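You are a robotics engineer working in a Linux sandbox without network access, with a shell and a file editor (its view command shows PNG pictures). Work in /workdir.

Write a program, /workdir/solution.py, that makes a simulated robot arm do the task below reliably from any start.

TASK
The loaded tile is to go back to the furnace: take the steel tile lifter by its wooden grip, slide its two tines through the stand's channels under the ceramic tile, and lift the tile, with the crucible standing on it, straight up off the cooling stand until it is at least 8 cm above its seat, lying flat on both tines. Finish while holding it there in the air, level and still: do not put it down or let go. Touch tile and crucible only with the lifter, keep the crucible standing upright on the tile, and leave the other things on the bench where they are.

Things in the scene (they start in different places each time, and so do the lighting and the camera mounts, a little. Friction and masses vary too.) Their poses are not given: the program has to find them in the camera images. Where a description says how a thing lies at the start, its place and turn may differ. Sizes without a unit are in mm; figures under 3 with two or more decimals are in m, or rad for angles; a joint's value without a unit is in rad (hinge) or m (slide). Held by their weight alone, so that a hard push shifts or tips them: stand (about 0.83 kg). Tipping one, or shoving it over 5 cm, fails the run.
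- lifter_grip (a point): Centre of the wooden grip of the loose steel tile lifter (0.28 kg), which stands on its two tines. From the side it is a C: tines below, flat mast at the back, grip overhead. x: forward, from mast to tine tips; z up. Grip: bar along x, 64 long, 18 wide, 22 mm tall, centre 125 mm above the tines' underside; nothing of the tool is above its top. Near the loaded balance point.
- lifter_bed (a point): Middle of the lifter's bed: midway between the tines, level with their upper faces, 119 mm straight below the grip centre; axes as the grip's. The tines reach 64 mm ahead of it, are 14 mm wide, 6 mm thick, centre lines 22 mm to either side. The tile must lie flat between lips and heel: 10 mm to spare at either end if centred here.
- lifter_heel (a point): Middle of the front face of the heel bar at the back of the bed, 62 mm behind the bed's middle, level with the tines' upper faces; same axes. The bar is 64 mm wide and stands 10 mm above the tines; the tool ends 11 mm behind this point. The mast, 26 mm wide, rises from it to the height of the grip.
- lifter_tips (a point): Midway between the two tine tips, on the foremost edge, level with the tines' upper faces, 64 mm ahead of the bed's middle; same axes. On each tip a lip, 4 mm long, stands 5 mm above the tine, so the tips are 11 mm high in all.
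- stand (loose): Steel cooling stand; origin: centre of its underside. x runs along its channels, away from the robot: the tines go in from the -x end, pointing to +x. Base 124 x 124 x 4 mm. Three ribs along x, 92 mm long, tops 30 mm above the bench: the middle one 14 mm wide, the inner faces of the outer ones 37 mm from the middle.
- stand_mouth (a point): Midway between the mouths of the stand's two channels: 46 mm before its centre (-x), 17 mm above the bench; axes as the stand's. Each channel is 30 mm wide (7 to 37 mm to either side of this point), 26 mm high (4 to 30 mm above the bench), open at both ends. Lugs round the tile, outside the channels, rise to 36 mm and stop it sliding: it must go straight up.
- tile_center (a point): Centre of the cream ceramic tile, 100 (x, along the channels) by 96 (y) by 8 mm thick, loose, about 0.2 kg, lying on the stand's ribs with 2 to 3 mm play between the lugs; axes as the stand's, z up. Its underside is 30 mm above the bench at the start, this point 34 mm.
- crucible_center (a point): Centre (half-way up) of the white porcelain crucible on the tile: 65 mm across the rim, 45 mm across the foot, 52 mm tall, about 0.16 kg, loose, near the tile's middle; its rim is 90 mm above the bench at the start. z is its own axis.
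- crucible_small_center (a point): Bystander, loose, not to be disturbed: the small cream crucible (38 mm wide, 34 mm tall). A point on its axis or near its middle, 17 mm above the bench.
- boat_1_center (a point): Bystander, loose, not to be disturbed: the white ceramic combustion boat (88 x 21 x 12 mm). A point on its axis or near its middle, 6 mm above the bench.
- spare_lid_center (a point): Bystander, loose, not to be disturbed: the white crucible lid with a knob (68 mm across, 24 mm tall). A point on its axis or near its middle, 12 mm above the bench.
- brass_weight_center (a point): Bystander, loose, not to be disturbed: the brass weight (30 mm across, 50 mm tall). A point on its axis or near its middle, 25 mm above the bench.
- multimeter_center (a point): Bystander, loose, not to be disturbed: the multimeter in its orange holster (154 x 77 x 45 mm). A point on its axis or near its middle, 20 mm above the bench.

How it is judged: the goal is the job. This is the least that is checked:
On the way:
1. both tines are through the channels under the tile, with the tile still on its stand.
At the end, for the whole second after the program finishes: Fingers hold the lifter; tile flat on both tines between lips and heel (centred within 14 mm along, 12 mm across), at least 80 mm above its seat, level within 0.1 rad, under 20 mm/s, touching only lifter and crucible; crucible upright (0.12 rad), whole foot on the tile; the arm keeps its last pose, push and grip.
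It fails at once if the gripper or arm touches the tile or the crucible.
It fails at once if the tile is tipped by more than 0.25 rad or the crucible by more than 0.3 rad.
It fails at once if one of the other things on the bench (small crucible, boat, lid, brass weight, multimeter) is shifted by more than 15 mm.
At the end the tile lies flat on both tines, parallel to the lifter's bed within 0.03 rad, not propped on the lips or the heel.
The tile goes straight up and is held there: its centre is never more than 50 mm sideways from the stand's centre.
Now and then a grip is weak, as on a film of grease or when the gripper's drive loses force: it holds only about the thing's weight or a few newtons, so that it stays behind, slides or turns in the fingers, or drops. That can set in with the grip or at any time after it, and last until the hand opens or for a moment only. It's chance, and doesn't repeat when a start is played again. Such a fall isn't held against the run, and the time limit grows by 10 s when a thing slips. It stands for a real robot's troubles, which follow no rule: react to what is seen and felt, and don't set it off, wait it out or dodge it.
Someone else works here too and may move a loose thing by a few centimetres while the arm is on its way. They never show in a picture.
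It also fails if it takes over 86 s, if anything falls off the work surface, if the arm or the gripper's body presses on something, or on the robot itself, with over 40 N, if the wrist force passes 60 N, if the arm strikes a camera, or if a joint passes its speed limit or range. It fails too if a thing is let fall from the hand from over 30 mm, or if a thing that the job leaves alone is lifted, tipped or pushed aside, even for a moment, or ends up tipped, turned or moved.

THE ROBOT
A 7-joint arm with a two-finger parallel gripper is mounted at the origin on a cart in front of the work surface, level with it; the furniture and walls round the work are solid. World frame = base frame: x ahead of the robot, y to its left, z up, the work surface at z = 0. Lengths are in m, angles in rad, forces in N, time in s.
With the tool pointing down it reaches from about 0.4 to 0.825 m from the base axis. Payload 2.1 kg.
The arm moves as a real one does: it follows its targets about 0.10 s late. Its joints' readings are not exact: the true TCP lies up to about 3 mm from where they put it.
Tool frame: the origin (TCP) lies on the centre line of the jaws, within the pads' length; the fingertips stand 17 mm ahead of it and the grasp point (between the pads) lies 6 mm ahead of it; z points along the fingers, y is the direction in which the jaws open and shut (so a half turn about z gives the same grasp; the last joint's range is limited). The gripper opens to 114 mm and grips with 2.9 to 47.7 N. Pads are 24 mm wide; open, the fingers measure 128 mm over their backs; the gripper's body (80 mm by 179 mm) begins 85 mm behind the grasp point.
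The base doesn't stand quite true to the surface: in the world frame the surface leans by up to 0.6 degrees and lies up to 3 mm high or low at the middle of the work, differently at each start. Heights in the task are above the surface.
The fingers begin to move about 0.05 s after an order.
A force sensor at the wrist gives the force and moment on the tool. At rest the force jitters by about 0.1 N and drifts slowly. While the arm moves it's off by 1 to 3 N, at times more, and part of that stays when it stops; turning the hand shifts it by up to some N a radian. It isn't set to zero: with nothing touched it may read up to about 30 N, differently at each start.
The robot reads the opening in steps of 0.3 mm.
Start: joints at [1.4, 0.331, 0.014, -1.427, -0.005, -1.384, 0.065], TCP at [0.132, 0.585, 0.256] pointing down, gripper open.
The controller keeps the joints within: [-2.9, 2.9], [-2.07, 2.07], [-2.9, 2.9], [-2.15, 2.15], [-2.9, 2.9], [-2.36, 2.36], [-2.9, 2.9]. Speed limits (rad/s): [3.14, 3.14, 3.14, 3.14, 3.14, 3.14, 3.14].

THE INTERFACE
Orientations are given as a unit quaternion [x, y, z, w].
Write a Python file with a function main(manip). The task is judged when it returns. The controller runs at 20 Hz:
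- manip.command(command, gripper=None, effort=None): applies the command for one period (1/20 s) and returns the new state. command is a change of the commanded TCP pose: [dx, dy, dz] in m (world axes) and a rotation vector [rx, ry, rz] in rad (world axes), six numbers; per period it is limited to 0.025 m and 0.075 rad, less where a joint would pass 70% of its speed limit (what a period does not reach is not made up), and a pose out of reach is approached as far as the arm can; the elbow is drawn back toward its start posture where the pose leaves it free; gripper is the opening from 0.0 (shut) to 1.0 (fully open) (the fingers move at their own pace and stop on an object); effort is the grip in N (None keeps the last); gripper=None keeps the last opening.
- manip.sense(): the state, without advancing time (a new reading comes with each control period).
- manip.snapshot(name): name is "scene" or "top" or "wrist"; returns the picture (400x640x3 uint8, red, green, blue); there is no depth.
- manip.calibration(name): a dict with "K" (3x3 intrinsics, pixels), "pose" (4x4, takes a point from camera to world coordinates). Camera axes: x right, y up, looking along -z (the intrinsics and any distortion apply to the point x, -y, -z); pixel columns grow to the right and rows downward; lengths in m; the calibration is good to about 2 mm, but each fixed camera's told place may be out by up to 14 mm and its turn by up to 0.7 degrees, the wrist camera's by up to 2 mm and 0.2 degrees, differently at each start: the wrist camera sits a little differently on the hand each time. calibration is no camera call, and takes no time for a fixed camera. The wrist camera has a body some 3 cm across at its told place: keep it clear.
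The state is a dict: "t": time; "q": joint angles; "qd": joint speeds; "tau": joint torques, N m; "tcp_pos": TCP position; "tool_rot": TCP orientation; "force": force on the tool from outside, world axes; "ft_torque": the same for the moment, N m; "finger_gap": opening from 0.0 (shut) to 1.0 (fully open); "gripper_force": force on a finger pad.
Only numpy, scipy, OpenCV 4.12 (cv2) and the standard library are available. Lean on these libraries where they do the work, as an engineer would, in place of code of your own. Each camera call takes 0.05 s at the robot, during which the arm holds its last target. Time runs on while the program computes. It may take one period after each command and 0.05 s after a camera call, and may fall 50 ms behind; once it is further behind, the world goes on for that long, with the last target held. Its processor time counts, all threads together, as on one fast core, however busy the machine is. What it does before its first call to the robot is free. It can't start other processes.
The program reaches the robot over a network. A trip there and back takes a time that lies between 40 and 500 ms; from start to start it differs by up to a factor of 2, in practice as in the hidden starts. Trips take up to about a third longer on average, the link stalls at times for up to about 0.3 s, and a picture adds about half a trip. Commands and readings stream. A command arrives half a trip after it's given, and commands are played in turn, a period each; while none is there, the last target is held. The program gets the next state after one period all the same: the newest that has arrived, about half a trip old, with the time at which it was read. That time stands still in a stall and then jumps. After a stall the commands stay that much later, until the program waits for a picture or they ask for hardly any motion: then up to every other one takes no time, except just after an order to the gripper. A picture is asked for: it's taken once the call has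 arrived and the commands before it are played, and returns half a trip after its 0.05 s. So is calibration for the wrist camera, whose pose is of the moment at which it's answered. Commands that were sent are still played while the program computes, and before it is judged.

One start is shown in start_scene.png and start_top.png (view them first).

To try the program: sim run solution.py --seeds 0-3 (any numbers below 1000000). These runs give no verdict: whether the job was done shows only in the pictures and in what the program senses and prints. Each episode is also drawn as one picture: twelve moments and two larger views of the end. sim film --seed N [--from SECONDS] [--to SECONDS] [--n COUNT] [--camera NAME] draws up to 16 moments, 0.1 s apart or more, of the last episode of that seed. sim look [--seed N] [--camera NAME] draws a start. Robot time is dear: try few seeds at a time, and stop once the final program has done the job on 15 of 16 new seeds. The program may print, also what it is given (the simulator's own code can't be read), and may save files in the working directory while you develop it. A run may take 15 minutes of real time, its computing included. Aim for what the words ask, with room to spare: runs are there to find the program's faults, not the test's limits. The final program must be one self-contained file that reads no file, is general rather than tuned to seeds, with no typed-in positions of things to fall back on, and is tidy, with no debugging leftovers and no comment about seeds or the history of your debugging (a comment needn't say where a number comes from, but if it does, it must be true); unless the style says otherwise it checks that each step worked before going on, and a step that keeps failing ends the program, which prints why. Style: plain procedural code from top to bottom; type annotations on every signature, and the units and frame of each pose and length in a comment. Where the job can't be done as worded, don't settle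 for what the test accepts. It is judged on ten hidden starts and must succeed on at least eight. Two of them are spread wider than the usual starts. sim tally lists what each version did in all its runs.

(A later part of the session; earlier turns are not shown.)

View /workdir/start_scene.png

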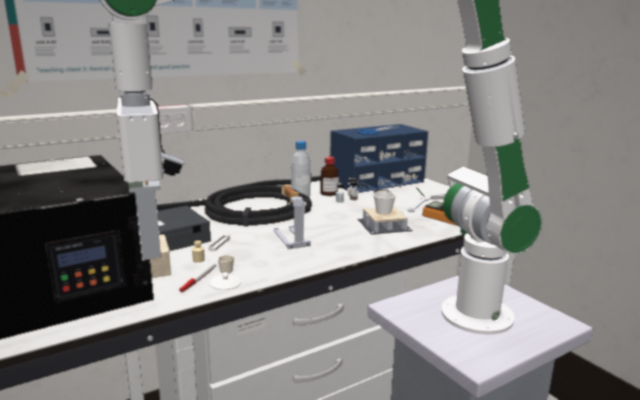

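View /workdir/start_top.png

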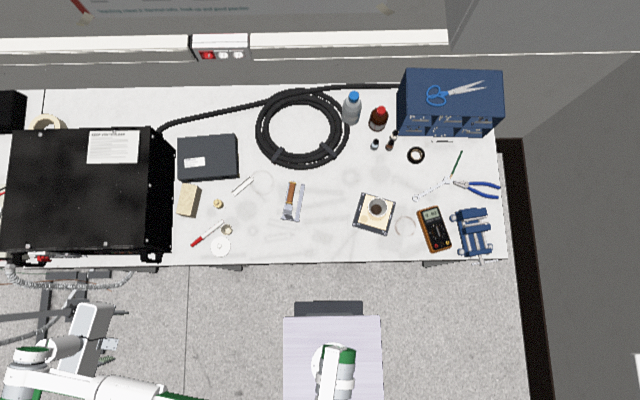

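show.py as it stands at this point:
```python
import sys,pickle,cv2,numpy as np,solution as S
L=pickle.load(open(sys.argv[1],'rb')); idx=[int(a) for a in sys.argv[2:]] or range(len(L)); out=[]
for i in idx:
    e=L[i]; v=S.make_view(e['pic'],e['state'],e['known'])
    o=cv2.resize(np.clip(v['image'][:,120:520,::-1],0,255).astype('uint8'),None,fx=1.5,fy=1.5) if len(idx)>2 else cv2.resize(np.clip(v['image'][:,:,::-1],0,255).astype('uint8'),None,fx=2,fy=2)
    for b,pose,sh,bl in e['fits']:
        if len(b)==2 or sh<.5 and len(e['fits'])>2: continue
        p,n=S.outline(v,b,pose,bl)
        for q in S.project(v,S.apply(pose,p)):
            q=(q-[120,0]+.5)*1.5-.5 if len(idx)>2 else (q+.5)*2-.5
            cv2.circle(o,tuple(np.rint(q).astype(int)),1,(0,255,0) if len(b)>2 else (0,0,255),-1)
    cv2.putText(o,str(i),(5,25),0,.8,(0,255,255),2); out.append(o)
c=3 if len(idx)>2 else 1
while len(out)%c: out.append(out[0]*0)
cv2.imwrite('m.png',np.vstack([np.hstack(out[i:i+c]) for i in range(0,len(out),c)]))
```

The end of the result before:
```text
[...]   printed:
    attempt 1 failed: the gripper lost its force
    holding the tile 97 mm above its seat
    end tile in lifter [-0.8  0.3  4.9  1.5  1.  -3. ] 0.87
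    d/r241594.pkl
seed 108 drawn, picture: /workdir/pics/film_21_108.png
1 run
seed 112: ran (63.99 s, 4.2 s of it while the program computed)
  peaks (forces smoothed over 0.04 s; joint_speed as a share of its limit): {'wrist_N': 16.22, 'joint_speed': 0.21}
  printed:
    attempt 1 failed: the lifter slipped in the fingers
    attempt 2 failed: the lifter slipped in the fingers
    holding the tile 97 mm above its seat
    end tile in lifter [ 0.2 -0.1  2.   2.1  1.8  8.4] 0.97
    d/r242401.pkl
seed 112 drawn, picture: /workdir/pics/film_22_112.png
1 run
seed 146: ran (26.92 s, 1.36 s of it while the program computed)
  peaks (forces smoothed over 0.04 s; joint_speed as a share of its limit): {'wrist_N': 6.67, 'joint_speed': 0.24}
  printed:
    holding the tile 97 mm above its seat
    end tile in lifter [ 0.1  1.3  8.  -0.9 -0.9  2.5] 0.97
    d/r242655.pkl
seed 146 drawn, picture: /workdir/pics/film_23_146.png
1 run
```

```bash
cd /workdir; sim film --seed 6 --from 20.3 --to 24.8 --n 16 --camera wrist; python3 show.py d/r241169.pkl 5 7 8 9 10 11; cat > dump.py <<'E'
import sys,pickle,numpy as np,solution as S
np.set_printoptions(precision=1,suppress=True,linewidth=200)
L=pickle.load(open(f'd/r{sys.argv[1]}.pkl','rb'))
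for i,e in enumerate(L):
    s,k=e['state'],e['known']; o=''
    if k['phase']!='free' and e['fits']:
        l=e['fits'][0][1]; o=f"slip {S.offset(S.tool_pose(s)@k['held'],l)*1000} {e['fits'][0][2]:.2f} in stand {S.offset(k['stand'],l)*1000}"
    print(i,f"{s['t']:.1f}",k['phase'],s['tcp_pos']*1000,S.wrist_force(s),f"{s['finger_gap']*114:.1f} {s['gripper_force']:.0f}",o)
E
python3 dump.py 241169 | head -10; python3 dump.py 242401
```

View /workdir/m.png

```text
picture: /workdir/pics/part_2_6.png
0 3.9 free [513.6  -0.3 362.9] [-1.3 -5.7 -0.6] 114.0 0 
1 6.2 free [ 565.7 -121.   189.4] [-1.9 -4.7 -1.2] 114.0 0 
2 7.9 free [ 564.6 -121.9  131.3] [-2.  -4.8 -1.6] 114.0 0 
3 9.8 free [ 564.8 -121.7  133. ] [-1.9 -4.9 -0.9] 17.8 38 
4 11.7 carry [ 564.4 -120.9  192.8] [-1.7 -4.4  1.5] 17.8 38 slip [ 0. -0.  0.  0.  0.  0.] 0.91 in stand [  43.  -243.2   59.7   -0.3   -1.   -37.1]
5 15.4 carry [410.5 133.2 192.8] [-1.7 -4.8  1.3] 17.8 38 slip [  7.7  -0.2  -0.   -1.1 -56.3  -0.7] 0.94 in stand [-120.5   -0.1   59.7   -1.1  -56.2   -0.8]
6 16.4 carry [410.2 133.2 192.9] [-1.6 -4.9  1.5] 17.8 38 slip [ 0.  0.  0. -0.  0. -0.] 0.94 in stand [-120.8   -0.1   59.7   -1.   -55.5   -0.7]
7 20.1 carry [ 563.9 -120.5  193.6] [-2.  -5.   1.4] 17.8 38 
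8 23.5 free [ 564.6 -118.9  133.2] [-2.2 -4.5 -1. ] 114.0 0 
9 25.4 free [ 563.9 -120.6  260.4] [-1.9 -4.7 -1.4] 114.0 0 
0 3.7 free [512.4   0.6 365.1] [9.8 2.9 7.1] 114.0 0 
1 6.1 free [ 570.1 -189.3  186.6] [ 9.8 -1.1  6.4] 114.0 0 
2 7.7 free [ 565.5 -188.9  126.3] [ 9.8 -0.8  7.2] 114.0 0 
3 9.5 free [ 565.9 -188.4  128. ] [ 9.8 -1.4  7.2] 17.8 38 
4 11.2 carry [ 567.8 -188.5  188.1] [ 9.9 -1.6 10. ] 17.8 38 slip [ 0. -0. -0. -0.  0. -0.] 0.91 in stand [ 173.5 -345.8   62.3   -0.1   -0.7 -216.4]
5 16.9 carry [361.2 221.6 185.5] [10.4  1.2  9.5] 17.8 38 slip [ 0.  0.  0.  0. -0. -0.] 0.91 in stand [-129.5    1.4   59.7   -0.3    0.6    4. ]
6 19.1 insert [409.  210.3 156.4] [11.5  0.6  6. ] 17.8 38 slip [  8.5  -0.2   0.3  -1.1 -61.2   1.2] 0.89 in stand [-115.3   -1.    31.4   -1.3  288.6   -0.6]
7 19.9 insert [409.1 210.4 156.4] [11.6  0.6  5.9] 17.8 38 slip [-0. -0.  0.  0. -0. -0.] 0.89 in stand [-115.3   -0.9   31.4   -0.9  288.9   -0.8]
8 20.6 insert [409.2 210.4 156.4] [11.5  0.8  5.9] 17.8 38 
9 23.8 free [370.6 220.1 130.8] [10.6  1.   6.2] 114.0 0 
10 25.6 free [370.4 220.4 260.1] [9.9 0.7 7.4] 114.0 0 
11 27.1 free [369.9 219.  188.9] [10.5  0.8  7.4] 114.0 0 
12 28.8 free [369.6 216.8 127. ] [10.1  0.7  7.1] 114.0 0 
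13 30.9 free [369.1 216.3 126.6] [9.9 1.  8.8] 17.8 38 
14 33.3 insert [422.6 205.3 155.2] [11.7  1.   5.8] 17.8 38 slip [-0.  0.  0. -0. -0.  0.] 0.74 in stand [-109.5    1.3   34.1    1.6  349.     0.6]
15 35.2 insert [451.9 196.6 148.2] [11.3  0.7  6.8] 17.8 38 slip [ 0.  0. -0.  0.  0. -0.] 0.63 in stand [-68.3   0.4  24.9  -0.2 252.2   1.7]
16 38.1 insert [486.8 186.2 136.7] [10.1  1.   9.5] 17.8 38 slip [ 0.  0.  0. -0. -0.  0.] 0.55 in stand [ 0.3 -0.3 11.9  0.1  0.1 -0.2]
17 40.1 lift [486.6 186.1 152.3] [10.8  0.9 13.6] 17.8 38 slip [ 0. -0.  0. -0. -0.  0.] 0.58 in stand [ 0.8 -0.4 27.7 -0.5  0.6 -2.3]
18 42.8 lift [486.9 186.4 245.5] [10.8  0.9 13.5] 17.8 38 slip [-1.2 -1.   4.8  8.9 19.3 -1.4] 0.61 in stand [ -0.1  -1.  125.8   9.   19.2  -0.8]
19 43.7 lift [486.9 186.4 245.7] [11.   0.8 13.5] 17.8 38 slip [ 0.  0. -0. -0. -0. -0.] 0.57 in stand [ -0.1  -0.9 126.    9.1  18.9  -0.8]
20 46.5 lift [486.3 188.5 149.6] [10.   1.1 11.7] 17.8 38 
21 49.1 free [486.  188.7 123.3] [10.2  0.7  6. ] 114.0 0 
22 50.9 free [486.  188.4 259.9] [10.   0.5  7.2] 114.0 0 
23 52.5 free [484.5 188.5 188.6] [9.8 0.8 7.2] 114.0 0 
24 54.2 free [485.4 187.7 128.6] [10.3  0.5  7. ] 114.0 0 
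25 56.1 free [484.9 188.  128.5] [9.8 0.3 7.3] 17.8 38 
26 57.2 insert [487.7 188.4 136.4] [10.   0.7  9.8] 17.8 38 slip [ 0.  0.  0.  0.  0. -0.] 0.81 in stand [ 1.3 -0.3 12.1  0.1  3.8 -1.8]
27 58.2 insert [488.4 189.9 136.4] [10.2  0.9  9.7] 17.8 38 slip [ 0. -0.  0.  0.  0. -0.] 0.80 in stand [ 2.2  1.1 12.1  0.6 -0.2  0.9]
28 60.0 lift [487.3 189.3 152. ] [10.2  1.1 13.6] 17.8 38 slip [ 0.  0.  0.  0.  0. -0.] 0.79 in stand [ 1.   0.3 27.9 -0.4  0.5 -0.9]
29 62.5 lift [488.3 189.9 245.2] [10.2  0.7 13.6] 17.8 38 slip [ 0.  0.  0.  0. -0.  0.] 0.78 in stand [  2.    1.2 121.1   0.2  -0.4   2. ]
```

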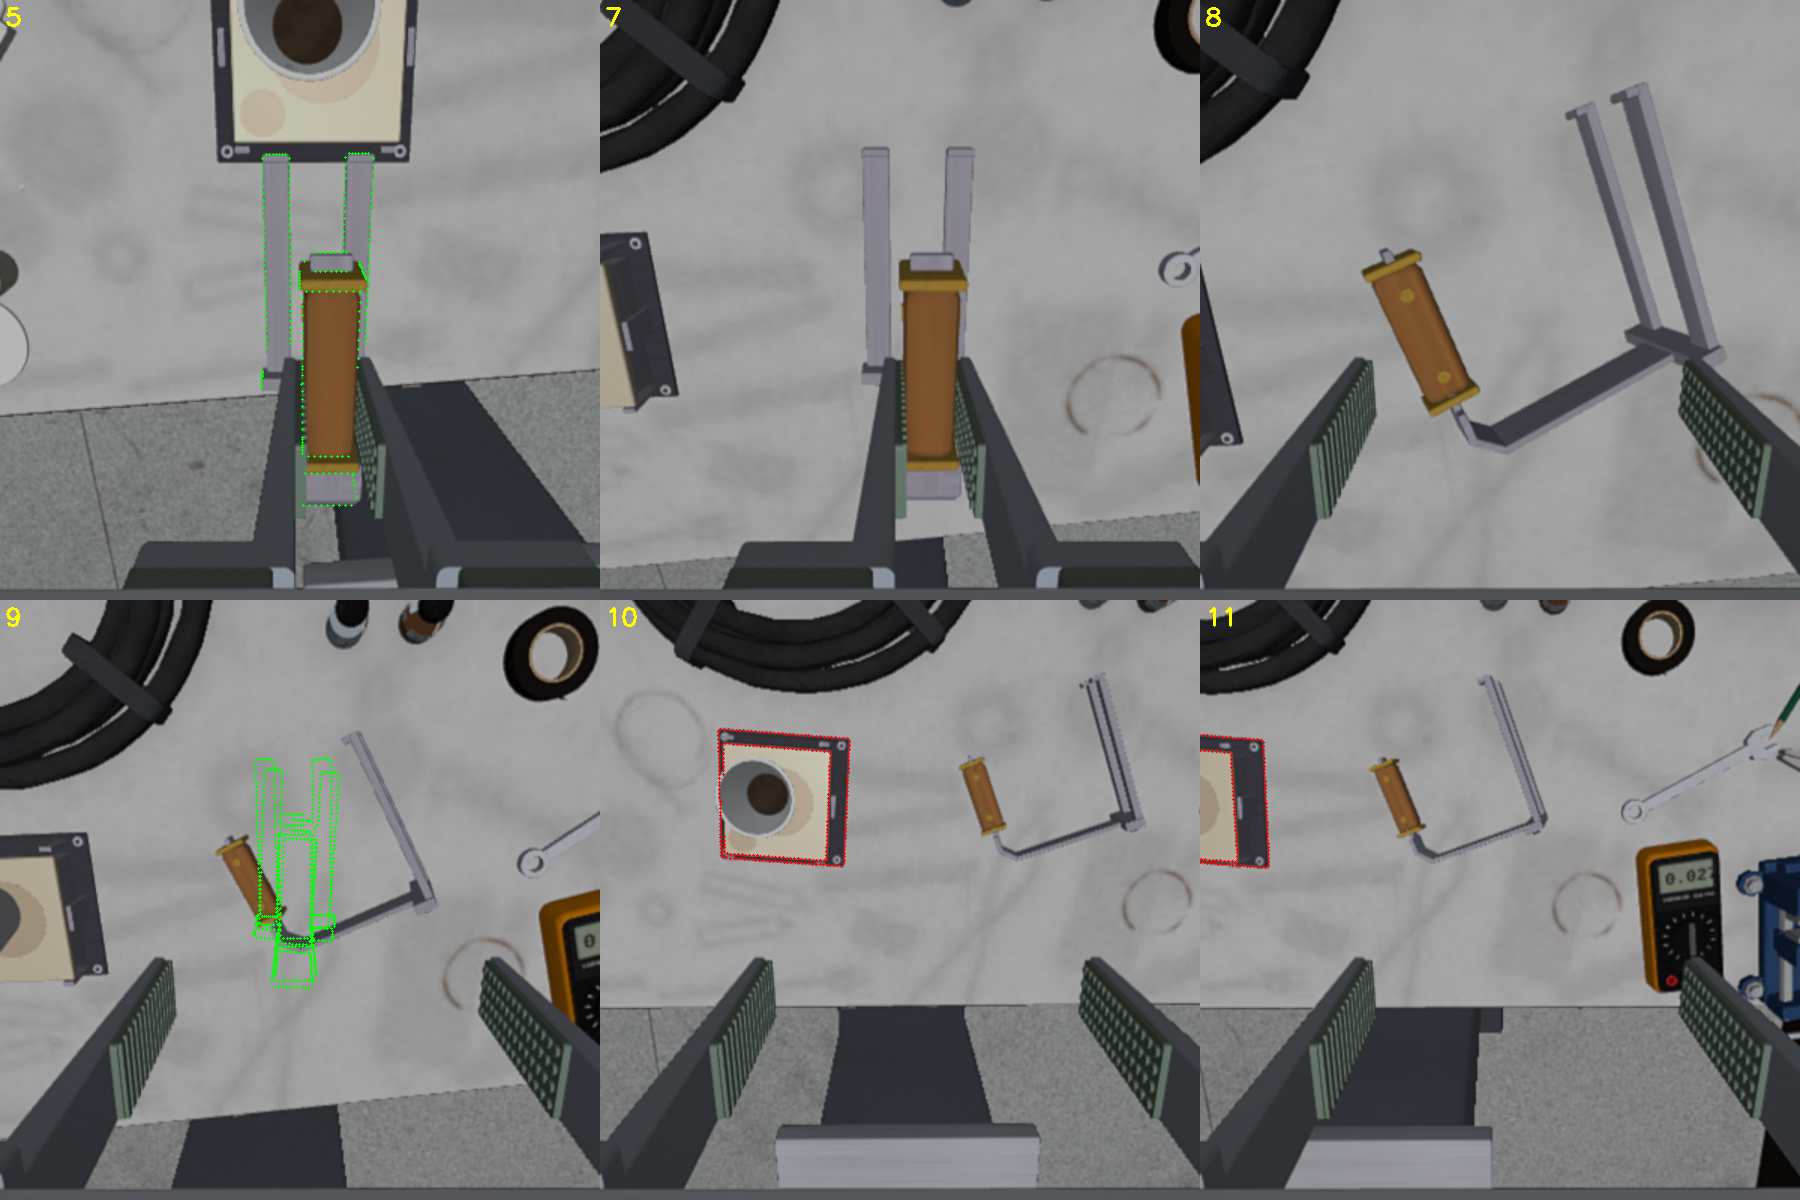

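View /workdir/pics/part_2_6.png

```bash
cd /workdir; python3 show.py d/r242401.pkl 0 5 6 9 12 13 14 16 18
```

View /workdir/m.png

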